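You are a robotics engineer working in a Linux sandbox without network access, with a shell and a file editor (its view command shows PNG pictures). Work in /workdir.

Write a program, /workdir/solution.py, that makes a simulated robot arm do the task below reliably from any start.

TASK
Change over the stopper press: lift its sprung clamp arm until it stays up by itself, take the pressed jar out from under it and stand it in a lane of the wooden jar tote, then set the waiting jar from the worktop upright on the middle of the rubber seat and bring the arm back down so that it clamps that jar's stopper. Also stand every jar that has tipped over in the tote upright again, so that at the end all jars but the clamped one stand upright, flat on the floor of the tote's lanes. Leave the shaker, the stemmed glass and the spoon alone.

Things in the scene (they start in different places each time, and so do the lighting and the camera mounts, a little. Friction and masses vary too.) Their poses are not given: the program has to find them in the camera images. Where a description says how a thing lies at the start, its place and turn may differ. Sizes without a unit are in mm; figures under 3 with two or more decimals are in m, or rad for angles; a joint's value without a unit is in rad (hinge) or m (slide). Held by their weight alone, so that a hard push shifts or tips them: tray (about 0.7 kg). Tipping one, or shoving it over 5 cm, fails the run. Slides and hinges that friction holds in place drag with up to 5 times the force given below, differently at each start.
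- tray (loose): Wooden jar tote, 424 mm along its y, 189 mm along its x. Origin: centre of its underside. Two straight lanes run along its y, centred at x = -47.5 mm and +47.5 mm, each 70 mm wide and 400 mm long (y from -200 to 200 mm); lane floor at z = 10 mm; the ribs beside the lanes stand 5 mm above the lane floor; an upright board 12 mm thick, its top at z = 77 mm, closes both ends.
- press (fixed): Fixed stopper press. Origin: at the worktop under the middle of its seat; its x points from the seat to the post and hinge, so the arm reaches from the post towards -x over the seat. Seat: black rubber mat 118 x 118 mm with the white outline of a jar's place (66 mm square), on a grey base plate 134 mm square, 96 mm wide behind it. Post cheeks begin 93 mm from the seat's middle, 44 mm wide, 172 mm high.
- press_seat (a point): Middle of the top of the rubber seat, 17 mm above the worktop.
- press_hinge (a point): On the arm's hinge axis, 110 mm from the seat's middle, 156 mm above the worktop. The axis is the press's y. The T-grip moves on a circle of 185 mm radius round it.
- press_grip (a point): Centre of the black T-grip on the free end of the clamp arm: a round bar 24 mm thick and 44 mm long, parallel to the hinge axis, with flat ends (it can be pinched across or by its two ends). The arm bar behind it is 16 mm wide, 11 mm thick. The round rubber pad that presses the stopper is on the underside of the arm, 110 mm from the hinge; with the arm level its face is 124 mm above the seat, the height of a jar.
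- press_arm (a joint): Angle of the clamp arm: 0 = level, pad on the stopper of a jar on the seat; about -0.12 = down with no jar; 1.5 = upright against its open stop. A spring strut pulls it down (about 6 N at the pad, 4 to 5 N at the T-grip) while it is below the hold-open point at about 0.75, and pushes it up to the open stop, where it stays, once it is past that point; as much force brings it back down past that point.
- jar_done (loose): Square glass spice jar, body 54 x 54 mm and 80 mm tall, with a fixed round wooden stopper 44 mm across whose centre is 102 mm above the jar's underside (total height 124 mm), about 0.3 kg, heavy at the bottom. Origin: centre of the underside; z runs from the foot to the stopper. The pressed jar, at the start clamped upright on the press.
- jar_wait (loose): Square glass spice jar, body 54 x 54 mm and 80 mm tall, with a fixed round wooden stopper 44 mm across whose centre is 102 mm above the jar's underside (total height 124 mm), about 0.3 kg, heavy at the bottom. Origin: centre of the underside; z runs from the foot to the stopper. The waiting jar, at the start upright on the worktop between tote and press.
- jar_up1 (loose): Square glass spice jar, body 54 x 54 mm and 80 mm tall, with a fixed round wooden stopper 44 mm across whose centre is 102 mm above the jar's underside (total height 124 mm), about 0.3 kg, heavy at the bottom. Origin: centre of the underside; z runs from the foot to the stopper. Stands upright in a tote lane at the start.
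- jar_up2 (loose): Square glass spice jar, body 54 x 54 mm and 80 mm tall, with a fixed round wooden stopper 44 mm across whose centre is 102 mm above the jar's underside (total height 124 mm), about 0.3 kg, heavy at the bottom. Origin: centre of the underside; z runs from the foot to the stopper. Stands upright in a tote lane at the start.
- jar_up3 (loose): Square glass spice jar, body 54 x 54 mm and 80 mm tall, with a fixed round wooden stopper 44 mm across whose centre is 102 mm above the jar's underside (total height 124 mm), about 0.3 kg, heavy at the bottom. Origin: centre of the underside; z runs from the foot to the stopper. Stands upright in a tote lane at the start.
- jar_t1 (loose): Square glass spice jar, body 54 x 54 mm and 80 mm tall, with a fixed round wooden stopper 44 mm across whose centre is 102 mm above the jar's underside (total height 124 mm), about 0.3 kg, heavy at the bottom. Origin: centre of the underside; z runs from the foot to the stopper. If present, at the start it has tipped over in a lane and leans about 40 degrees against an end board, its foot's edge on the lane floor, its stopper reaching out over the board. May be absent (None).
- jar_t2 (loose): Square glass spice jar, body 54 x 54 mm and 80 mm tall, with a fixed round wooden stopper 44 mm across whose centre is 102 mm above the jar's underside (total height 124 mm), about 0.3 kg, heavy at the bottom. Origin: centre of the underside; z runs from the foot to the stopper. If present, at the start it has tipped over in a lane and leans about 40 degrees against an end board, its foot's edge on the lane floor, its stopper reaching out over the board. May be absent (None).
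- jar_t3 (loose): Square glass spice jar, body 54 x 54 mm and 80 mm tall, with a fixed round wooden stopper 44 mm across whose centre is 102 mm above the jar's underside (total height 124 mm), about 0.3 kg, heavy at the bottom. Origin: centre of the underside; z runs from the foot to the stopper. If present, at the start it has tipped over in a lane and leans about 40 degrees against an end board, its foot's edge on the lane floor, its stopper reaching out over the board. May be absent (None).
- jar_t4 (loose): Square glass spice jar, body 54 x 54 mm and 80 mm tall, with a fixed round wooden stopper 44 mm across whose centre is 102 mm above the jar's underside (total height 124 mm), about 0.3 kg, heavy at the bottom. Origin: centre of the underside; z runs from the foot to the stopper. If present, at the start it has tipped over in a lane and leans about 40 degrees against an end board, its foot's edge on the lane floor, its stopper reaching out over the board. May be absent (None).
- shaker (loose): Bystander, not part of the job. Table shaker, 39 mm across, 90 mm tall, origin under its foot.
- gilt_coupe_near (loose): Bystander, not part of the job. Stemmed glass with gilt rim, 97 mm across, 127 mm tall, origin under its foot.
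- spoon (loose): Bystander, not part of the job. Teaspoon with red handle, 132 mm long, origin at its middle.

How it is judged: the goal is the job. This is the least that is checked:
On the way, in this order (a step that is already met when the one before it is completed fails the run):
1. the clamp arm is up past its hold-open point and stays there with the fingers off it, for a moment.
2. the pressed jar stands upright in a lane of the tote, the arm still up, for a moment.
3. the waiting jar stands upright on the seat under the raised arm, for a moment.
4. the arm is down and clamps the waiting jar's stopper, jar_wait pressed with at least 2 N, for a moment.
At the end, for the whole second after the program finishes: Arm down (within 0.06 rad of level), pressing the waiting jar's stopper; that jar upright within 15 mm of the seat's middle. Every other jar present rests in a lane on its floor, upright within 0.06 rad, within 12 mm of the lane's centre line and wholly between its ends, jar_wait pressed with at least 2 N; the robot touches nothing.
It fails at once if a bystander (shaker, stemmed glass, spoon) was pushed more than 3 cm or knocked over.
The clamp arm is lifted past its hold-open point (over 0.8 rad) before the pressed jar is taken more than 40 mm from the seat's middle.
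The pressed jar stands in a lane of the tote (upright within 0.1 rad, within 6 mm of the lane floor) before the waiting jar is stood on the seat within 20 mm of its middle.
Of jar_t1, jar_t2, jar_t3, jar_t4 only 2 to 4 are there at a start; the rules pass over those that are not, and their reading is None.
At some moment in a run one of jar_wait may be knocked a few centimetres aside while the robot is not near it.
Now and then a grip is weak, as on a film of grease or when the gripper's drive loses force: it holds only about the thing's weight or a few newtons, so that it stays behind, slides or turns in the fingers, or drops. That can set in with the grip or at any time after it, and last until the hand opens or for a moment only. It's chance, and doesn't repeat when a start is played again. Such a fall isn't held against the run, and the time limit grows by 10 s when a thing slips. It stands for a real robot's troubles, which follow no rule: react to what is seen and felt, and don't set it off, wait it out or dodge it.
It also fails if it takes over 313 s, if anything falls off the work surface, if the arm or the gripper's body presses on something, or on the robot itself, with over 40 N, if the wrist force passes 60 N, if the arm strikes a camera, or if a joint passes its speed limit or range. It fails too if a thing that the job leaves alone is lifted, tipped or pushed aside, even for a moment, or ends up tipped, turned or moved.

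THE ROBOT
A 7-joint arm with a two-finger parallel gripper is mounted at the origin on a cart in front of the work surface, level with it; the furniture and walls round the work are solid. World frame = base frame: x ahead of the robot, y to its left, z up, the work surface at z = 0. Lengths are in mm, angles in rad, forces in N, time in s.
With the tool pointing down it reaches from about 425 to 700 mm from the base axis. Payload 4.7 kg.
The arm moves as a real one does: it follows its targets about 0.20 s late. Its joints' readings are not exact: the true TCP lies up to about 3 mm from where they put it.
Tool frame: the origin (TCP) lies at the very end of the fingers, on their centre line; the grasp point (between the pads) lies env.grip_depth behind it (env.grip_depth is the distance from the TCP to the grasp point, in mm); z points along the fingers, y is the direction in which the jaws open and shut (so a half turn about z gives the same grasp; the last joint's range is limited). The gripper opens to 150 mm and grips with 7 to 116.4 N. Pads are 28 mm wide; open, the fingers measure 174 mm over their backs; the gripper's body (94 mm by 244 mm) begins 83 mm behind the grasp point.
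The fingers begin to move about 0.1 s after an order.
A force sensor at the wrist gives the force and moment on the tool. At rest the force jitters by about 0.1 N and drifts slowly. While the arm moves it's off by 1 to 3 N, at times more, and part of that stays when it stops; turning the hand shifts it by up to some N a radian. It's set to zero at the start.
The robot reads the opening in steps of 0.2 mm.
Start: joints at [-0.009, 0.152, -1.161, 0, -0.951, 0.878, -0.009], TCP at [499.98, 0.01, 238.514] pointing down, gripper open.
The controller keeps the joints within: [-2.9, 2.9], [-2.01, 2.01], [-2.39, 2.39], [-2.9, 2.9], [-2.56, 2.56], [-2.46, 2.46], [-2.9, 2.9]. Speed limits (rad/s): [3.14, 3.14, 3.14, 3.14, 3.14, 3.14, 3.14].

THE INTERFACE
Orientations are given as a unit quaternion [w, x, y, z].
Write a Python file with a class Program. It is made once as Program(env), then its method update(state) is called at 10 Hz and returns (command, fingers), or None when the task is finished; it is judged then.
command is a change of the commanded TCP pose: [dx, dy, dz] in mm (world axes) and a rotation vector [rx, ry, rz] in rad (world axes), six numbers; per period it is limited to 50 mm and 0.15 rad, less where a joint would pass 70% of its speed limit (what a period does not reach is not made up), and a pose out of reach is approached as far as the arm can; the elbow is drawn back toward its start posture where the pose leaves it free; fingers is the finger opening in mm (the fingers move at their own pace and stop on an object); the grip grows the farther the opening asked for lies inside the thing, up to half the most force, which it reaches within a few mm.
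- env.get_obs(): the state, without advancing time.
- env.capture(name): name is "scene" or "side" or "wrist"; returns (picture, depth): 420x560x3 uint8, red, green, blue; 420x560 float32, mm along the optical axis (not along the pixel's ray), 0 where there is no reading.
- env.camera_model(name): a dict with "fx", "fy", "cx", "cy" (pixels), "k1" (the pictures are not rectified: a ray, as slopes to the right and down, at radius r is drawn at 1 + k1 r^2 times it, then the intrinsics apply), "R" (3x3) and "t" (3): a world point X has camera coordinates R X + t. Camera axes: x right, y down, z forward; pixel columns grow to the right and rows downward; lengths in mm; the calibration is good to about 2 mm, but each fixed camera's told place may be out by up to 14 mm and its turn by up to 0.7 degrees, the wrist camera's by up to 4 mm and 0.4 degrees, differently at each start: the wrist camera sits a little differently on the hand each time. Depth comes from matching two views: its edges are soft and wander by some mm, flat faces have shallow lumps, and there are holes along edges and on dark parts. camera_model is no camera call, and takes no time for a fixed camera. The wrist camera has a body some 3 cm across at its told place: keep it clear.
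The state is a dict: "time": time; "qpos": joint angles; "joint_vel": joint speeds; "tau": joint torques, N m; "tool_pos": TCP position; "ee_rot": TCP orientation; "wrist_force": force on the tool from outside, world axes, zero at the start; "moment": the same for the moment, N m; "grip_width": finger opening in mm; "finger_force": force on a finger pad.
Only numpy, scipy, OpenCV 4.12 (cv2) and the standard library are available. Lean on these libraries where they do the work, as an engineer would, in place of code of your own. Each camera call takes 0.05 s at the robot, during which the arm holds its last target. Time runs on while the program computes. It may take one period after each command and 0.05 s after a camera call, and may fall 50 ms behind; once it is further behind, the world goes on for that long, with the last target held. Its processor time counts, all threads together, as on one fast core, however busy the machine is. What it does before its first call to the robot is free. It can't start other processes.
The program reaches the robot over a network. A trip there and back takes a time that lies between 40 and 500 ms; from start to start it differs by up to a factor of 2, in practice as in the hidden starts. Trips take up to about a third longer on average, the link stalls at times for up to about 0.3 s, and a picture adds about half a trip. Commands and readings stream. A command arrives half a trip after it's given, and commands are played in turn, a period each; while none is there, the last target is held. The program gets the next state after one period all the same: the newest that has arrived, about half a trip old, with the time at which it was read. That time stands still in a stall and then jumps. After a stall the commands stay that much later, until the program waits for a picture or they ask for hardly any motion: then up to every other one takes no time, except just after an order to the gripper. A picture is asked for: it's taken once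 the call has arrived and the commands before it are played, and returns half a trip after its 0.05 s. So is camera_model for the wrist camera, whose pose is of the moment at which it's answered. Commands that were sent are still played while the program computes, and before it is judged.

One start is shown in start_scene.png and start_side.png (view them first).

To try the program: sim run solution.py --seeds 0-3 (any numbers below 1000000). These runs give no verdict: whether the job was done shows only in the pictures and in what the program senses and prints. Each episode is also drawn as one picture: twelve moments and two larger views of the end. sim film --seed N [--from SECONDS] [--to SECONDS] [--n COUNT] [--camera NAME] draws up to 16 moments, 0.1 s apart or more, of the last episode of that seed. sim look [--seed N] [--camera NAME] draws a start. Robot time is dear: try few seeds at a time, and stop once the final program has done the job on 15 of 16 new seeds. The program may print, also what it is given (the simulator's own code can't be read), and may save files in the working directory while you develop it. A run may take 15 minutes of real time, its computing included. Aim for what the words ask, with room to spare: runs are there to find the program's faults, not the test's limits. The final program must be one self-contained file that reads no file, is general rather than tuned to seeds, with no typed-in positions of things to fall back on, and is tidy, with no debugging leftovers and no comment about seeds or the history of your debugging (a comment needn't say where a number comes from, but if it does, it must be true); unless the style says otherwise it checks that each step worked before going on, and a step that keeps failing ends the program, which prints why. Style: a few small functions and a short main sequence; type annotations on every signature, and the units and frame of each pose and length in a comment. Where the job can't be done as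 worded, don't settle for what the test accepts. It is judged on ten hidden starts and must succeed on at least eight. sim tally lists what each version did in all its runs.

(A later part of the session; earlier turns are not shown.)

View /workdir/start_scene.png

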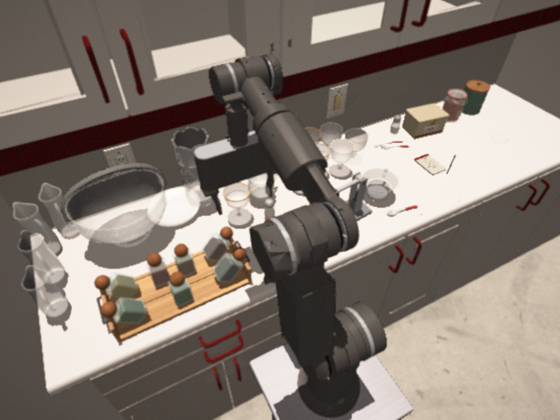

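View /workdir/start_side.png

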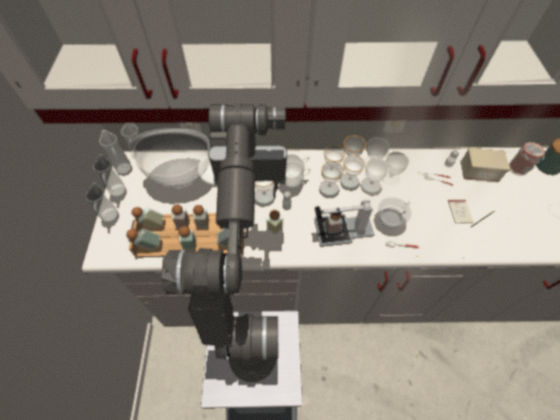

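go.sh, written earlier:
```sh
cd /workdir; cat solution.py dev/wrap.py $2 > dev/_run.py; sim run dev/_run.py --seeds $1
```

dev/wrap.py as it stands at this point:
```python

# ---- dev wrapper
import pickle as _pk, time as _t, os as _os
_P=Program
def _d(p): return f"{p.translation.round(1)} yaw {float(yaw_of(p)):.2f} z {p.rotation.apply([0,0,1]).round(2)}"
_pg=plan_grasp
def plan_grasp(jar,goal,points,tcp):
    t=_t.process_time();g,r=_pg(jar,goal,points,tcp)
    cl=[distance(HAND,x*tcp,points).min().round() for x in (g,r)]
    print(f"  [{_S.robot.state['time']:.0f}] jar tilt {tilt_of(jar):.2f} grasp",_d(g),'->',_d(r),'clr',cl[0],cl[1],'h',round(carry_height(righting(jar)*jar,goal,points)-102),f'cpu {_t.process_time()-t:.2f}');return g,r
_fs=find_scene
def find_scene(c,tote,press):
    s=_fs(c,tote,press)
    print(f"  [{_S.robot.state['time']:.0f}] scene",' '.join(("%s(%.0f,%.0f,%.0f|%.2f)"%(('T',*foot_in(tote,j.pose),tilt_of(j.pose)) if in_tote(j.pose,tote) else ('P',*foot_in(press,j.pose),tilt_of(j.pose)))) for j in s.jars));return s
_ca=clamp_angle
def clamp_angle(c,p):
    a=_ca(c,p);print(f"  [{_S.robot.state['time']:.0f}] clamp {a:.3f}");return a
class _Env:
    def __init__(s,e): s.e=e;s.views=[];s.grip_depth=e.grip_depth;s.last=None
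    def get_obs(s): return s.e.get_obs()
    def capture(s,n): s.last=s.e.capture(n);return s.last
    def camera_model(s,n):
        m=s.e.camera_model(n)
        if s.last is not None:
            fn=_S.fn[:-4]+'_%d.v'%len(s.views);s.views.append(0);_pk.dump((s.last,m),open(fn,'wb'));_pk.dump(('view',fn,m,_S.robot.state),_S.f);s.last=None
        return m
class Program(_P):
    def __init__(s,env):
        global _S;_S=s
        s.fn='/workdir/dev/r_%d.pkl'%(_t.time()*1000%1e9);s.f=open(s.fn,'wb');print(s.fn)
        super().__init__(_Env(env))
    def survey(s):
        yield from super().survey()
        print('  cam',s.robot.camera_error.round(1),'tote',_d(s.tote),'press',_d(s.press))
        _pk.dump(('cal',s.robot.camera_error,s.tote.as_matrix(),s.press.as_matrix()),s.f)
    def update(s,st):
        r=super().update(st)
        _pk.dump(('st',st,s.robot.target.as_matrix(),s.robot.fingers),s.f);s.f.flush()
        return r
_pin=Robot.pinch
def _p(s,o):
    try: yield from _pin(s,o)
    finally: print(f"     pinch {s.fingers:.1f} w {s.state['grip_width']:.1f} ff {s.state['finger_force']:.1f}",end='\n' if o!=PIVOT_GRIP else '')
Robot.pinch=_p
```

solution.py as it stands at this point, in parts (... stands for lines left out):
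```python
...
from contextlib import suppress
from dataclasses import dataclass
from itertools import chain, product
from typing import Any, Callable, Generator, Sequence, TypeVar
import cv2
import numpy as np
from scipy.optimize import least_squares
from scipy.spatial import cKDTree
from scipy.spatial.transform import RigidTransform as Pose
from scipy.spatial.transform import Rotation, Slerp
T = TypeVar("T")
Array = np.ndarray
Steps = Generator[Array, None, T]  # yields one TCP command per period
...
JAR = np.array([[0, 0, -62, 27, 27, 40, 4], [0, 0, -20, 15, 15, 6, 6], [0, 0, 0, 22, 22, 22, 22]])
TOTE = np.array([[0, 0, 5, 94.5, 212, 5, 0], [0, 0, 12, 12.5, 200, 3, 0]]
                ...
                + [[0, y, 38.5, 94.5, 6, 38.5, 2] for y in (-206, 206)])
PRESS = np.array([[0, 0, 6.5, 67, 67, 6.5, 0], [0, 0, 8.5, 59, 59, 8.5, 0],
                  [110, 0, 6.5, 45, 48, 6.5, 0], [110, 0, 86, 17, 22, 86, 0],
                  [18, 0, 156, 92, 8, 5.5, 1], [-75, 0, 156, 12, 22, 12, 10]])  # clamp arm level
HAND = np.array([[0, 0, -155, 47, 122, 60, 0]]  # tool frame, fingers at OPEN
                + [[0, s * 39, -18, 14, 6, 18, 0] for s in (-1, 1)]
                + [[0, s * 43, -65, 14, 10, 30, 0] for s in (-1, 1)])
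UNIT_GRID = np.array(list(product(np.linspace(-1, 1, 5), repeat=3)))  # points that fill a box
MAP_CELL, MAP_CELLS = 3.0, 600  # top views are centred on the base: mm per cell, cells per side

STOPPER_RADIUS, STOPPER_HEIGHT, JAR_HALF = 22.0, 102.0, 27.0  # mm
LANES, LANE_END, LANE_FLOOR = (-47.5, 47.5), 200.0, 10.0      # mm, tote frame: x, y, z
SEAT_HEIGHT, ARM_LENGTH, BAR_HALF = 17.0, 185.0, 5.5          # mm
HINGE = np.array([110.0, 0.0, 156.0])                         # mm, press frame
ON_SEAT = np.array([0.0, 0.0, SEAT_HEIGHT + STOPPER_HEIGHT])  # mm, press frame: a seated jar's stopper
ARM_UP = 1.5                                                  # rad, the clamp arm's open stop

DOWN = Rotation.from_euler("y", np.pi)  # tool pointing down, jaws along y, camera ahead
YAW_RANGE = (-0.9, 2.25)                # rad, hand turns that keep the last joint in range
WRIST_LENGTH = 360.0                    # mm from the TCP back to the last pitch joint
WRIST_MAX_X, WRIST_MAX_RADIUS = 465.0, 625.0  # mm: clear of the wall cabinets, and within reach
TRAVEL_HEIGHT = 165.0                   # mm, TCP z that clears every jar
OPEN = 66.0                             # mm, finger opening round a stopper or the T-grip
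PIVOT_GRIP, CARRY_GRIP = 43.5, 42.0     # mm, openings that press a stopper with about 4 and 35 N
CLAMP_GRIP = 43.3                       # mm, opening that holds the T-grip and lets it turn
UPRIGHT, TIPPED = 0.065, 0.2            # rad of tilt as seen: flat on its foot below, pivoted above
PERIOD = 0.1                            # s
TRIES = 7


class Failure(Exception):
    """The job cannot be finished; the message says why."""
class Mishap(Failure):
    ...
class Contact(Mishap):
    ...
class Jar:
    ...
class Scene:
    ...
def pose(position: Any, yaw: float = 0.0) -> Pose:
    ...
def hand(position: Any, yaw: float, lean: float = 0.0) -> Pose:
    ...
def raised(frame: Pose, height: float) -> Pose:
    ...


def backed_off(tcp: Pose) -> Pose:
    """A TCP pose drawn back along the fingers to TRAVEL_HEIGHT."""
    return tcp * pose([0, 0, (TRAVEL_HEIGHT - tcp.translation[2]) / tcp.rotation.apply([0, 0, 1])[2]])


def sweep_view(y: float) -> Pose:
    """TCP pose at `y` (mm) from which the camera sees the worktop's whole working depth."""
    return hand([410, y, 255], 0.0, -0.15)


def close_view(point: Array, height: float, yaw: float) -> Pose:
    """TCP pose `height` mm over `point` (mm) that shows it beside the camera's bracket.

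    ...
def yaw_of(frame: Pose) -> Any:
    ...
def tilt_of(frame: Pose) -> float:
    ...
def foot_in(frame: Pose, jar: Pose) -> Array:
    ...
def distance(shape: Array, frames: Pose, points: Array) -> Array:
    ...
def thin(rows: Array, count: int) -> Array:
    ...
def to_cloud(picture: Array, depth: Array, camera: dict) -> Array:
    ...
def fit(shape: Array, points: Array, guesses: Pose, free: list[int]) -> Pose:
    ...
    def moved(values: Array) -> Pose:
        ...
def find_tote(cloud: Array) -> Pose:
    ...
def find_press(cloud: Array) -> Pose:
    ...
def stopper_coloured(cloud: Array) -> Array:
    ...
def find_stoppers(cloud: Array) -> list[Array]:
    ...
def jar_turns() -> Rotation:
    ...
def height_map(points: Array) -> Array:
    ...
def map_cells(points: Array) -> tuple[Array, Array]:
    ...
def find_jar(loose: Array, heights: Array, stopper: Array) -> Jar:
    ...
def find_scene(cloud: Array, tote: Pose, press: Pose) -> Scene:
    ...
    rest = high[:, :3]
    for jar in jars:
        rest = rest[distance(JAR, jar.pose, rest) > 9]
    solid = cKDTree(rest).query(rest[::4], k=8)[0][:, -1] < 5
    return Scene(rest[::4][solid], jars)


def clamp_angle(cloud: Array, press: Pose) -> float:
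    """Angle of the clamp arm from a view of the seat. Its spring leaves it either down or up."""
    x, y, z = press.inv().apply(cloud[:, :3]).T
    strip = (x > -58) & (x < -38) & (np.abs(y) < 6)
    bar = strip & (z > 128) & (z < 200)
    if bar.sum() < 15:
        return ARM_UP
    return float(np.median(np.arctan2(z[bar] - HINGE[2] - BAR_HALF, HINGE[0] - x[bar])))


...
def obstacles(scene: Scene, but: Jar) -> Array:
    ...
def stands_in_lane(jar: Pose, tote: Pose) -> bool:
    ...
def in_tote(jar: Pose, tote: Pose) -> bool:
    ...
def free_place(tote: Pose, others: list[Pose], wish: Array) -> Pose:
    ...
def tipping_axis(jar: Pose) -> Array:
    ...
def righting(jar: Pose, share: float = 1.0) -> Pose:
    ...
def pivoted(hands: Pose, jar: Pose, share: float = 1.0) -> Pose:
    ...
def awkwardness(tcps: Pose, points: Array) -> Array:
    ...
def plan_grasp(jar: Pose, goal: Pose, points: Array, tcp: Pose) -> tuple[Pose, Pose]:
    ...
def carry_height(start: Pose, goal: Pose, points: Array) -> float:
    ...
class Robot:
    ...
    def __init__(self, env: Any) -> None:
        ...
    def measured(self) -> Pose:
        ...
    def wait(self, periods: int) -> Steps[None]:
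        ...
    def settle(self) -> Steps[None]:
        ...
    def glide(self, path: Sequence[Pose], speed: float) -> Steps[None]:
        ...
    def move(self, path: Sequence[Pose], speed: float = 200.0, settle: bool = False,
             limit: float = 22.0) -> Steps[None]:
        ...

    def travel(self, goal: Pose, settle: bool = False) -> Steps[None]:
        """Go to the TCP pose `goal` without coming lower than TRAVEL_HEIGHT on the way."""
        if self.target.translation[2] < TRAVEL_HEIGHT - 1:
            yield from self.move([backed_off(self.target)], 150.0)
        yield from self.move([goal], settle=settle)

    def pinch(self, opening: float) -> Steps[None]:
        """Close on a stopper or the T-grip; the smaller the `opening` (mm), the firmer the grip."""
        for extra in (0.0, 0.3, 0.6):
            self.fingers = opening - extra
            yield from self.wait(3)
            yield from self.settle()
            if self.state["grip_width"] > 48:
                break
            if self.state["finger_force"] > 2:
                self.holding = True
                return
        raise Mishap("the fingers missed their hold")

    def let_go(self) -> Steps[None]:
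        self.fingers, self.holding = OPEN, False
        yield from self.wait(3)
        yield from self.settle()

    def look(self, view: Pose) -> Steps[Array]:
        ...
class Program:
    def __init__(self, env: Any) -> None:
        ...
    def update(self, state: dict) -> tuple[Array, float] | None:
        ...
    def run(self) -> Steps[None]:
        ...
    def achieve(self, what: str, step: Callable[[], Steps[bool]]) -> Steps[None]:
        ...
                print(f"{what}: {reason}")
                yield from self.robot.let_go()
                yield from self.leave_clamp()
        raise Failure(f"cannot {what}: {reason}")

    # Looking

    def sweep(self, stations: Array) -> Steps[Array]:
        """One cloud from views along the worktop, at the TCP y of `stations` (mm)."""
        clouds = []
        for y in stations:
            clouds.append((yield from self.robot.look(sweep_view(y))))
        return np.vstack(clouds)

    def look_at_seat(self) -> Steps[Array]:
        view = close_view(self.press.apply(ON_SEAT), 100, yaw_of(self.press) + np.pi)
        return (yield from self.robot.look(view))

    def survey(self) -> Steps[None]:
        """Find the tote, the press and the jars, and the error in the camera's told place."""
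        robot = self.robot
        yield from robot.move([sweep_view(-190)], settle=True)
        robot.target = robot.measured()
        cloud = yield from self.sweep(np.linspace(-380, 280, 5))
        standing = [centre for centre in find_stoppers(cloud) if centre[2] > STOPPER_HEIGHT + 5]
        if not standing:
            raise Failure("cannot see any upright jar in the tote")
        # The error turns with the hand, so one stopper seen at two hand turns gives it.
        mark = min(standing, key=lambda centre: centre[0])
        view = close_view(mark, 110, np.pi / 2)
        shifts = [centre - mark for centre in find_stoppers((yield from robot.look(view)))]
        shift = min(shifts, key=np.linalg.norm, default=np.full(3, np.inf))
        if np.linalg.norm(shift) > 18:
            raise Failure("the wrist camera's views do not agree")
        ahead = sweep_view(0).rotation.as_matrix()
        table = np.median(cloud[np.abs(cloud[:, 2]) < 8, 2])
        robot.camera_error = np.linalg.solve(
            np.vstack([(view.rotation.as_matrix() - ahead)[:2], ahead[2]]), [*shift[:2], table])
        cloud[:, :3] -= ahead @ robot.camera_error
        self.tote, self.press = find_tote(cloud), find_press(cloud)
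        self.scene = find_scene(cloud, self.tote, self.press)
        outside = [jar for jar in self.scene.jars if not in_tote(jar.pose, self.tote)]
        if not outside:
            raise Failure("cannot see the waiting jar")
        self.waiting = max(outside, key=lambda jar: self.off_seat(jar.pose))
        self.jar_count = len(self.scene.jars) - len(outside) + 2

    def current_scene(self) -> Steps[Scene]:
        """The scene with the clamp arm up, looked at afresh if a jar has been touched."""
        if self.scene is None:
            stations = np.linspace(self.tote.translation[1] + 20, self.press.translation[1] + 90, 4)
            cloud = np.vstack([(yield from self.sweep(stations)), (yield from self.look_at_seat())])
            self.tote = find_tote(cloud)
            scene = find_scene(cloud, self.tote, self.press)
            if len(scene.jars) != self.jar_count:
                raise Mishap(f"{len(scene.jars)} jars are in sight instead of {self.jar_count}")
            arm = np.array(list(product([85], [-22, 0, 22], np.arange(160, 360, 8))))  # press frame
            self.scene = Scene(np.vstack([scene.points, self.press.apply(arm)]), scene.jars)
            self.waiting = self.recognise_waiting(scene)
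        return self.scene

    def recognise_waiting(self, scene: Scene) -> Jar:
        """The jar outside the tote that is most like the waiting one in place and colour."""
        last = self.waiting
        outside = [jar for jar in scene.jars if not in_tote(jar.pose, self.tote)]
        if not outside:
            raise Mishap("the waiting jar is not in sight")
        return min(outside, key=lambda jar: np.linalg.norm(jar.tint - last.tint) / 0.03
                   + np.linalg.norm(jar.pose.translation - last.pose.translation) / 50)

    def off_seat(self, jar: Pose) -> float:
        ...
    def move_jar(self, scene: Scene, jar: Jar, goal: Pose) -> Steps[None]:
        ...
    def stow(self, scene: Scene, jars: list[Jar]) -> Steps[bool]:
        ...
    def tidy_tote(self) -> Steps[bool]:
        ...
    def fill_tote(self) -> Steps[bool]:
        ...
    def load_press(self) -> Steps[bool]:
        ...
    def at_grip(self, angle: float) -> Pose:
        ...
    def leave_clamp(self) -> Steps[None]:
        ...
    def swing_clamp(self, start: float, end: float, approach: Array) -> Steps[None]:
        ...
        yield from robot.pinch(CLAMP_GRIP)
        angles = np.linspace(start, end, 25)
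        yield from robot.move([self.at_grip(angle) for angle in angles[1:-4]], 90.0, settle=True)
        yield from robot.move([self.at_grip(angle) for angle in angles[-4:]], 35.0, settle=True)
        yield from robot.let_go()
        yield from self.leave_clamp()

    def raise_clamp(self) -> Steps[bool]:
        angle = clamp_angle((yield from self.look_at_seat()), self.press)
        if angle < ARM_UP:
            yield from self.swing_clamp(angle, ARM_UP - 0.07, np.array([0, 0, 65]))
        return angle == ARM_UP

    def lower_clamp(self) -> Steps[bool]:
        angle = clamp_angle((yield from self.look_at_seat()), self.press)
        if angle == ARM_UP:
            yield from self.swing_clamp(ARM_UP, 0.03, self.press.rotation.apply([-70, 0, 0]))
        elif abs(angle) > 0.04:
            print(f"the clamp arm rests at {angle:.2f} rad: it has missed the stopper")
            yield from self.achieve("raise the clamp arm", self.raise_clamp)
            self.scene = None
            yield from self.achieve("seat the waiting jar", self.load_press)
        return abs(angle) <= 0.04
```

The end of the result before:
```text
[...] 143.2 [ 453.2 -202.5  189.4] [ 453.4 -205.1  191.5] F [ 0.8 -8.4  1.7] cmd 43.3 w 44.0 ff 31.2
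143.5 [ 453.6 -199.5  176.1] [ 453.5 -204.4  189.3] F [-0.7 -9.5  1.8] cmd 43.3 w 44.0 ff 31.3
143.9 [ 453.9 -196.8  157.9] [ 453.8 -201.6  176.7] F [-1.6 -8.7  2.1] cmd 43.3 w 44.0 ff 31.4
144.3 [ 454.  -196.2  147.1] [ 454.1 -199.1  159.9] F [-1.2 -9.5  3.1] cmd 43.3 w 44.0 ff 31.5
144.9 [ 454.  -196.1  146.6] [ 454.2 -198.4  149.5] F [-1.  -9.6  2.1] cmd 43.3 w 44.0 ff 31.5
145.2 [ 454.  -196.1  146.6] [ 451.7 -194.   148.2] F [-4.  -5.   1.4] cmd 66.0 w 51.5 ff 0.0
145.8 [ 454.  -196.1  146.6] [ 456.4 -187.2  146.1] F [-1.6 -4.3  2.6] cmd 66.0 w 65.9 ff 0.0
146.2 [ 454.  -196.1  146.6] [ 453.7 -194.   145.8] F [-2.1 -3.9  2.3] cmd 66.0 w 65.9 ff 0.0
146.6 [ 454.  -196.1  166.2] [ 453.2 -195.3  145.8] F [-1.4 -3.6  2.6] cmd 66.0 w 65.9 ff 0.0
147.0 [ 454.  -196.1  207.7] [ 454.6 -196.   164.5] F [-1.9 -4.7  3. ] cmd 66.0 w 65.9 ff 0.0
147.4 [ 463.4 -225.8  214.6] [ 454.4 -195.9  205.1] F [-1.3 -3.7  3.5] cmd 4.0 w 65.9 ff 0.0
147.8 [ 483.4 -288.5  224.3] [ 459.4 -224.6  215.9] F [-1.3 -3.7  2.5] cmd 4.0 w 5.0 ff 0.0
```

```bash
cd /workdir; python3 - <<'E'
s=open('solution.py').read()
def rep(a,b):
    global s
    assert s.count(a)==1,(a,s.count(a));s=s.replace(a,b)
a=s.index('    def pinch(');b=s.index('    def let_go(')
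s=s[:a]+'''    def pinch(self, opening: float, least: float) -> Steps[None]:
        """Close to `opening` (mm); open and close again if a pad then feels under `least` N."""
        for _ in range(3):
            self.fingers = opening
            yield from self.wait(3)
            yield from self.settle()
            if self.state["grip_width"] > 48:
                break
            if self.state["finger_force"] >= least:
                self.holding = True
                return
            yield from self.let_go()
        raise Mishap("the fingers got no good hold")

'''+s[b:]
a=s.index('PIVOT_GRIP, CARRY');b=s.index('UPRIGHT, TIPPED')
s=s[:a]+'''PIVOT_GRIP = (43.5, 2.0)                # opening (mm) and least pad force (N): a stopper can turn
CARRY_GRIP = (42.0, 28.0)               # a stopper is held fast
CLAMP_GRIP = (43.3, 15.0)               # the T-grip is held and can turn
'''+s[b:]
for g in ('PIVOT','CARRY','CLAMP'): rep(f'pinch({g}_GRIP)',f'pinch(*{g}_GRIP)')
rep('''def sweep_view(y: float) -> Pose:
    """TCP pose at `y` (mm) from which the camera sees the worktop's whole working depth."""
    return hand([410, y, 255], 0.0, -0.15)''','''def sweep_view(y: float, x: float = 410.0) -> Pose:
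    """TCP pose at `x`, `y` (mm) from which the camera looks down on the worktop."""
    return hand([x, y, 255], 0.0, -0.15)''')
a=s.index('    def sweep(');b=s.index('    def survey(')
s=s[:a]+'''    def sweep(self, views: list[Pose]) -> Steps[Array]:
        """One cloud from several TCP poses."""
        clouds = []
        for view in views:
            clouds.append((yield from self.robot.look(view)))
        return np.vstack(clouds)

    def seat_view(self) -> Pose:
        return close_view(self.press.apply(ON_SEAT), 100, yaw_of(self.press) + np.pi)

'''+s[b:]
rep("self.sweep(np.linspace(-380, 280, 5))","self.sweep([sweep_view(y) for y in np.linspace(-380, 280, 5)])")
a=s.index('    def current_scene(');b=s.index('    def recognise_waiting(')
s=s[:a]+'''    def current_scene(self) -> Steps[Scene]:
        """The scene with the clamp arm up, looked at afresh if a jar has been touched."""
        if self.scene is not None:
            return self.scene
        stations = np.linspace(self.tote.translation[1] + 20, self.press.translation[1] + 90, 4)
        cloud = yield from self.sweep([sweep_view(y) for y in stations] + [self.seat_view()])
        self.tote = find_tote(cloud)
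        scene = find_scene(cloud, self.tote, self.press)
        if len(scene.jars) < self.jar_count:  # look further back and further forward
            views = [sweep_view(y, 480) for y in stations[::-1]] + [sweep_view(y, 370) for y in stations]
            cloud = np.vstack([cloud, (yield from self.sweep(views))])
            scene = find_scene(cloud, self.tote, self.press)
        if len(scene.jars) != self.jar_count:
            raise Mishap(f"{len(scene.jars)} jars are in sight instead of {self.jar_count}")
        self.waiting = self.recognise_waiting(scene)
        self.scene = Scene(np.vstack([scene.points, self.press.apply(RAISED_ARM)]), scene.jars)
        return self.scene

'''+s[b:]
rep("UNIT_GRID = np","RAISED_ARM = np.array(list(product([85], [-22, 0, 22], range(160, 360, 8))))  # points, press frame\nUNIT_GRID = np")
a=s.index('    def raise_clamp(')
s=s[:a]+'''    def raise_clamp(self) -> Steps[bool]:
        angle = clamp_angle((yield from self.robot.look(self.seat_view())), self.press)
        if angle < ARM_UP:
            yield from self.swing_clamp(angle, ARM_UP - 0.06, np.array([0, 0, 65]))
        return angle == ARM_UP

    def lower_clamp(self) -> Steps[bool]:
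        cloud = yield from self.robot.look(self.seat_view())
        angle = clamp_angle(cloud, self.press)
        if self.off_seat(find_seated_jar(cloud, self.press)) < 10:
            if abs(angle) < 0.04:
                return True
            if angle == ARM_UP:
                yield from self.swing_clamp(ARM_UP, 0.02, self.press.rotation.apply([-70, 0, 0]))
                return False
        print("the jar is not where the clamp arm can hold it")
        self.scene = None
        yield from self.achieve("raise the clamp arm", self.raise_clamp)
        yield from self.achieve("seat the waiting jar", self.load_press)
        return False
'''
rep('''def clamp_angle(''','''def find_seated_jar(cloud: Array, press: Pose) -> Pose:
    """The jar on the seat, found by its body because the clamp arm may hide its stopper."""
    x, y, z = press.inv().apply(cloud[:, :3]).T
    body = cloud[(np.abs(x) < 65) & (np.abs(y) < 65) & (z > 30) & (z < 125), :3]
    if len(body) < 100:
        return press  # no jar: a pose far from its place
    guesses = [press * pose(ON_SEAT + [dx, dy, 0]) for dx, dy in product(range(-30, 31, 6), repeat=2)]
    return fit(JAR, body, Pose.concatenate(guesses), [0, 1, 5])


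def clamp_angle(''')
open('solution.py','w').write(s)
w=open('dev/wrap.py').read()
w=w.replace("def _p(s,o):","def _p(s,o,l):").replace("_pin(s,o)","_pin(s,o,l)")
w=w[:w.index("_pin=Robot")]+'''_lg=Robot.let_go
def _l(s):
    if not s.holding or s.state['finger_force']<25: print(f"     [{s.state['time']:.1f}] let_go cmd {s.fingers:.1f} w {s.state['grip_width']:.1f} ff {s.state['finger_force']:.1f} at",s.state['tool_pos'].round())
    yield from _lg(s)
Robot.let_go=_l
_sj=find_seated_jar
def find_seated_jar(c,p):
    j=_sj(c,p);print('  seated',(p.inv()*j).translation.round(1),round(float(yaw_of(p.inv()*j)),2),end='');return j
'''
w=w.replace("""def _d(p): return f"{p.translation.round(1)} yaw {float(yaw_of(p)):.2f} z {p.rotation.apply([0,0,1]).round(2)}\"""","""def _d(p): return "(%.0f,%.0f,%.0f y%.2f z%.2f,%.2f)"%(*p.translation,float(yaw_of(p)),*p.rotation.apply([0,0,1])[:2])""").replace(",f'cpu {_t.process_time()-t:.2f}'","")
open('dev/wrap.py','w').write(w)
E
rm -f dev/r_2162*; sh dev/go.sh 7-12 2>&1 | cut -c1-220 | grep -v drawn
```

```text
seed 7: ran (160.74 s, 1.25 s of it while the program computed)
  peaks (forces smoothed over 0.04 s; joint_speed as a share of its limit): {'wrist_N': 17.55, 'joint_speed': 0.5}
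  printed:
    /workdir/dev/r_216420478.pkl
      [15] scene T(47,-124,28|0.82) T(47,-44,9|0.01) T(-52,-128,27|0.71) T(46,41,9|0.02) T(-47,4,10|0.03) P(-224,48,-0|0.02) T(-50,124,28|0.76) T(49,120,28|0.83)
      cam [3.3 1.3 0.3] tote (471,204,1 y-0.05 z0.00,0.00) press (449,-309,1 y-1.38 z0.00,0.00)
      [20] clamp -0.002
      [32] clamp 1.500
      [32] jar tilt 0.76 grasp (436,400,103 y1.44 z0.00,0.00) -> (431,360,113 y1.46 z-0.00,-0.00) clr 13.0 25.0 h 31
      [46] jar tilt 0.83 grasp (530,397,98 y1.43 z0.22,0.37) -> (526,353,113 y1.31 z0.16,0.37) clr 1.0 20.0 h 31
      [58] jar tilt 0.82 grasp (506,4,99 y1.50 z0.20,-0.01) -> (512,84,113 y1.67 z0.14,0.00) clr 0.0 33.0 h 31
      [70] jar tilt 0.71 grasp (411,12,105 y1.56 z0.00,0.00) -> (419,124,113 y1.54 z-0.00,0.00) clr 14.0 25.0 h 31
      [94] scene T(47,-40,9|0.03) T(48,-112,10|0.03) T(-52,-70,10|0.04) T(48,43,9|0.03) T(-46,6,10|0.02) T(46,154,8|0.01) P(3,-2,17|0.02) P(-247,-9,1|0.07) T(-49,154,9|0.01)
      [94] jar tilt 0.02 grasp (448,-309,120 y1.83 z-0.00,0.00) -> (415,51,113 y1.64 z-0.00,0.00) clr 36.0 29.0 h 146
      [119] scene T(48,-41,10|0.02) T(48,-111,10|0.04) T(-48,-151,11|0.05) T(-51,-71,10|0.04) T(48,43,9|0.03) P(-246,-9,1|0.08) T(-45,5,10|0.01) T(46,153,9|0.00) T(-48,154,10|0.00)
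      [122] scene P(-249,-7,1|0.04) T(-48,-152,10|0.01)
      [122] jar tilt 0.04 grasp (397,-62,103 y1.57 z0.00,0.00) -> (449,-309,120 y1.67 z-0.00,0.00) clr 44.0 36.0 h 38
      [145] scene T(48,-112,10|0.03) T(48,-41,10|0.01) T(-48,-151,10|0.04) T(-52,-72,10|0.04) T(48,44,9|0.03) T(-45,5,10|0.01) T(45,155,9|0.02) P(4,-2,17|0.04) T(-49,155,9|0.02)
      [146] clamp 1.500
      seated [  1.4   1.9 119. ] 0.0  [159] clamp -0.003
      seated [  2.1   0.8 119. ] -0.01done
seed 8: ran (133.07 s, 1.04 s of it while the program computed)
  peaks (forces smoothed over 0.04 s; joint_speed as a share of its limit): {'wrist_N': 16.95, 'joint_speed': 0.5}
  printed:
    /workdir/dev/r_216420654.pkl
      [15] scene T(53,-43,10|0.03) P(-261,67,-0|0.06) T(47,38,10|0.04) T(-48,-128,27|0.72) T(-51,3,11|0.03) T(-50,121,30|0.84)
      cam [3.5 2.7 1.7] tote (473,216,0 y0.05 z0.00,0.00) press (429,-325,1 y-1.55 z0.00,0.00)
      [19] clamp 0.001
      [31] clamp 1.500
      [31] jar tilt 0.84 grasp (416,409,98 y1.57 z-0.00,0.00) -> (418,365,112 y1.59 z-0.00,-0.00) clr 9.0 41.0 h 30
      [45] jar tilt 0.72 grasp (434,18,104 y1.61 z-0.00,0.00) -> (430,133,112 y1.64 z0.00,-0.00) clr 13.0 29.0 h 30
      [70] scene P(-294,92,-0|0.03) T(52,-40,10|0.03) T(49,41,10|0.04) T(-46,-65,11|0.02) T(-49,5,10|0.01) P(-1,0,18|0.07) T(-46,156,10|0.02)
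      [70] jar tilt 0.07 grasp (430,-317,120 y1.57 z0.00,0.00) -> (435,56,112 y1.70 z-0.00,0.07) clr 45.0 37.0 h 100
      [93] scene P(-295,91,-1|0.02) T(52,-41,10|0.02) T(-46,-154,11|0.02) T(49,40,10|0.05) T(-47,-67,11|0.01) T(-50,3,10|0.01) T(-46,155,10|0.01)
      [95] scene T(-47,-151,11|0.02) P(-294,89,0|0.04)
      [95] jar tilt 0.04 grasp (513,-26,103 y1.57 z0.20,0.00) -> (429,-325,120 y1.55 z0.20,-0.00) clr 16.0 37.0 h 38
      [118] scene T(52,-39,10|0.03) T(-47,-154,11|0.01) T(49,41,10|0.05) T(-47,-66,11|0.01) P(7,0,17|0.06) T(-49,5,10|0.01) T(-46,156,10|0.02)
      [119] clamp 1.500
      seated [  1.1  -2.4 119. ] -0.11  [131] clamp 0.001
      seated [  1.4  -2.6 119. ] -0.11done
seed 9: stopped at 25.76 s: the arm or the gripper's body pressed on something with over 40 N (gripper body/arm wrist3 on wall_cab_mid_c10) (25.76 s, 0.32 s of it while the program computed)
  peaks (forces smoothed over 0.04 s; joint_speed as a share of its limit): {'wrist_N': 24.1, 'joint_speed': 0.41}
  printed:
    /workdir/dev/r_216420400.pkl
      [15] scene T(49,-35,10|0.03) T(49,-126,28|0.76) T(53,47,9|0.04) P(-160,-1,-0|0.02) T(-49,3,10|0.01) T(49,125,26|0.71)
      cam [ 0.8 -0.8 -1.8] tote (477,221,0 y0.06 z0.00,0.00) press (479,-250,-0 y-1.32 z0.00,0.00)
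      [18] clamp -0.001
seed 10: ran (141.87 s, 1.14 s of it while the program computed)
  peaks (forces smoothed over 0.04 s; joint_speed as a share of its limit): {'wrist_N': 13.88, 'joint_speed': 0.48}
  printed:
    /workdir/dev/r_216420810.pkl
      [14] scene T(51,-125,29|0.82) T(48,-34,10|0.04) T(-48,-124,29|0.83) P(-199,45,0|0.03) T(50,38,9|0.02) T(-52,5,10|0.05) T(-46,124,27|0.73)
      cam [3.7 3.8 3.7] tote (476,267,0 y-0.07 z0.00,0.00) press (457,-272,0 y-1.36 z0.00,0.00)
      [18] clamp 0.005
      [30] clamp 1.500
      [30] jar tilt 0.73 grasp (440,462,104 y1.53 z0.01,0.20) -> (439,424,112 y1.52 z0.01,0.20) clr 15.0 39.0 h 30
      [43] jar tilt 0.83 grasp (416,72,99 y1.52 z-0.01,-0.20) -> (423,195,112 y1.52 z-0.01,-0.20) clr 8.0 26.0 h 30
      [55] jar tilt 0.82 grasp (511,65,98 y1.48 z0.20,-0.02) -> (516,154,112 y1.66 z0.14,0.00) clr -1.0 24.0 h 30
      [78] scene T(48,-103,10|0.05) T(49,-35,10|0.03) P(-254,92,0|0.04) T(50,41,9|0.03) T(-50,-71,11|0.02) P(1,5,18|0.04) T(-51,6,10|0.03) T(-48,158,10|0.02)
      [78] jar tilt 0.04 grasp (461,-269,120 y1.83 z-0.00,0.00) -> (419,114,112 y1.59 z-0.00,0.00) clr 39.0 29.0 h 139
      [101] scene T(49,-104,10|0.04) T(49,-35,10|0.02) P(-254,92,0|0.04) T(-49,-151,10|0.06) T(-49,-73,11|0.02) T(50,40,10|0.03) T(-49,5,10|0.03) T(-50,157,10|0.02)
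      [104] scene P(-255,92,1|0.03) T(-49,-151,11|0.04)
      [104] jar tilt 0.03 grasp (493,-1,103 y2.09 z0.09,0.05) -> (457,-272,119 y1.55 z0.10,-0.00) clr 27.0 31.0 h 37
      [126] scene T(50,-104,10|0.05) T(49,-34,10|0.03) T(-51,-72,11|0.03) T(-48,-151,10|0.05) T(51,40,10|0.03) T(-50,5,10|0.02) P(3,-2,18|0.04) T(-49,157,10|0.02)
      [128] clamp 1.500
      seated [  0.2   1.2 119. ] -0.03  [140] clamp 0.005
      seated [  1.1   1.4 119. ] -0.04done
seed 11: ran (135.59 s, 1.06 s of it while the program computed)
  peaks (forces smoothed over 0.04 s; joint_speed as a share of its limit): {'wrist_N': 17.82, 'joint_speed': 0.48}
  printed:
    /workdir/dev/r_216455547.pkl
      [16] scene T(53,-43,9|0.02) T(49,41,9|0.02) T(-49,0,9|0.02) T(-53,-123,29|0.81) P(-171,-19,-1|0.00) T(-49,123,29|0.80)
      cam [ 4.4 -1.   0.2] tote (484,167,0 y-0.09 z0.00,0.00) press (464,-296,0 y-1.65 z0.00,0.00)
      [20] clamp -0.005
      [32] clamp 1.500
      [32] jar tilt 0.80 grasp (459,366,100 y1.41 z0.00,0.00) -> (452,325,112 y1.44 z0.00,0.00) clr 10.0 39.0 h 30
      [46] jar tilt 0.81 grasp (415,-23,100 y1.51 z0.00,0.00) -> (430,98,112 y1.50 z0.00,0.00) clr 10.0 30.0 h 30
      [71] scene T(53,-42,9|0.02) T(-47,2,9|0.02) T(50,42,9|0.03) P(-204,-39,0|0.02) T(-48,-71,10|0.02) P(3,3,16|0.01) T(-47,152,9|0.02)
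      [71] jar tilt 0.01 grasp (468,-299,119 y1.57 z0.20,0.00) -> (516,9,112 y1.54 z0.20,-0.01) clr 34.0 33.0 h 141
      [95] scene T(50,-154,10|0.02) T(53,-42,9|0.02) T(49,42,8|0.03) T(-48,2,9|0.02) T(-50,-71,10|0.03) T(-47,152,9|0.01) P(-205,-38,-0|0.02)
      [97] scene P(-205,-38,-0|0.01) T(50,-150,10|0.03)
      [97] jar tilt 0.01 grasp (444,-88,102 y2.09 z-0.00,0.00) -> (464,-296,119 y1.44 z0.00,0.00) clr 18.0 37.0 h 37
      [120] scene T(50,-155,10|0.03) T(53,-41,9|0.02) T(50,43,9|0.03) T(-47,2,9|0.02) T(-49,-70,10|0.03) P(1,1,17|0.02) T(-46,153,9|0.02)
      [121] clamp 1.500
      seated [  1.5   2.4 119. ] -0.16  [134] clamp -0.004
      seated [ -2.    1.3 119. ] 0.1done
seed 12: ran (155.33 s, 1.18 s of it while the program computed)
  peaks (forces smoothed over 0.04 s; joint_speed as a share of its limit): {'wrist_N': 20.59, 'joint_speed': 0.48}
  printed:
    /workdir/dev/r_216571196.pkl
      [15] scene T(50,-127,26|0.74) T(50,-36,8|0.02) P(-148,-40,1|0.00) T(-48,-127,27|0.73) T(46,45,8|0.02) T(-46,5,9|0.01) T(-45,123,27|0.77) T(46,124,26|0.72)
      cam [-1.   0.9 -5.4] tote (489,257,1 y-0.06 z0.00,0.00) press (476,-266,-1 y-1.65 z0.00,0.00)
      [18] clamp -0.003
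      [30] clamp 1.500
      [30] jar tilt 0.72 grasp (546,445,103 y1.44 z0.22,0.37) -> (546,408,113 y1.32 z0.18,0.36) clr 9.0 22.0 h 31
      [44] jar tilt 0.77 grasp (454,453,101 y1.55 z0.01,0.20) -> (451,413,113 y1.53 z0.01,0.20) clr 13.0 24.0 h 31
         [50.9] let_go cmd 42.0 w 42.9 ff 24.5 at [454. 375.  99.]
      [57] jar tilt 0.74 grasp (526,59,103 y1.41 z0.23,0.36) -> (530,146,113 y1.56 z0.18,0.38) clr 5.0 28.0 h 31
      [69] jar tilt 0.73 grasp (433,65,104 y1.56 z0.00,0.00) -> (437,180,113 y1.55 z0.00,0.00) clr 12.0 25.0 h 31
      [92] scene T(48,-110,8|0.02) T(50,-37,8|0.01) T(-47,3,9|0.00) T(45,44,8|0.00) T(-50,-77,9|0.01) P(-181,-20,0|0.01) P(-0,6,17|0.04) T(-50,153,9|0.01) T(45,152,7|0.01)
      [92] jar tilt 0.04 grasp (480,-270,118 y1.57 z0.10,0.00) -> (432,106,113 y1.60 z0.10,0.00) clr 33.0 28.0 h 144
      [116] scene T(51,-36,8|0.02) T(49,-109,8|0.02) T(-47,-152,9|0.01) T(-46,4,9|0.00) T(-50,-77,9|0.01) T(46,44,8|0.01) P(-182,-21,-0|0.00) T(-50,154,9|0.01) T(45,153,8|0.01)
      [118] scene P(-179,-19,-0|0.02)
      [118] jar tilt 0.02 grasp (471,-85,101 y1.57 z0.10,0.00) -> (476,-266,118 y1.50 z0.10,-0.01) clr 81.0 38.0 h 36
      [140] scene T(48,-109,8|0.02) T(51,-37,8|0.02) T(-47,-153,9|0.01) T(47,45,8|0.02) T(-49,-77,9|0.01) T(-47,3,9|0.00) P(-2,2,17|0.03) T(45,153,8|0.01) T(-50,153,9|0.01)
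      [141] clamp 1.500
      seated [  1.6   1.4 119. ] 0.02  [154] clamp -0.003
      seated [  2.4   2.  119. ] 0.03done
6 run
```

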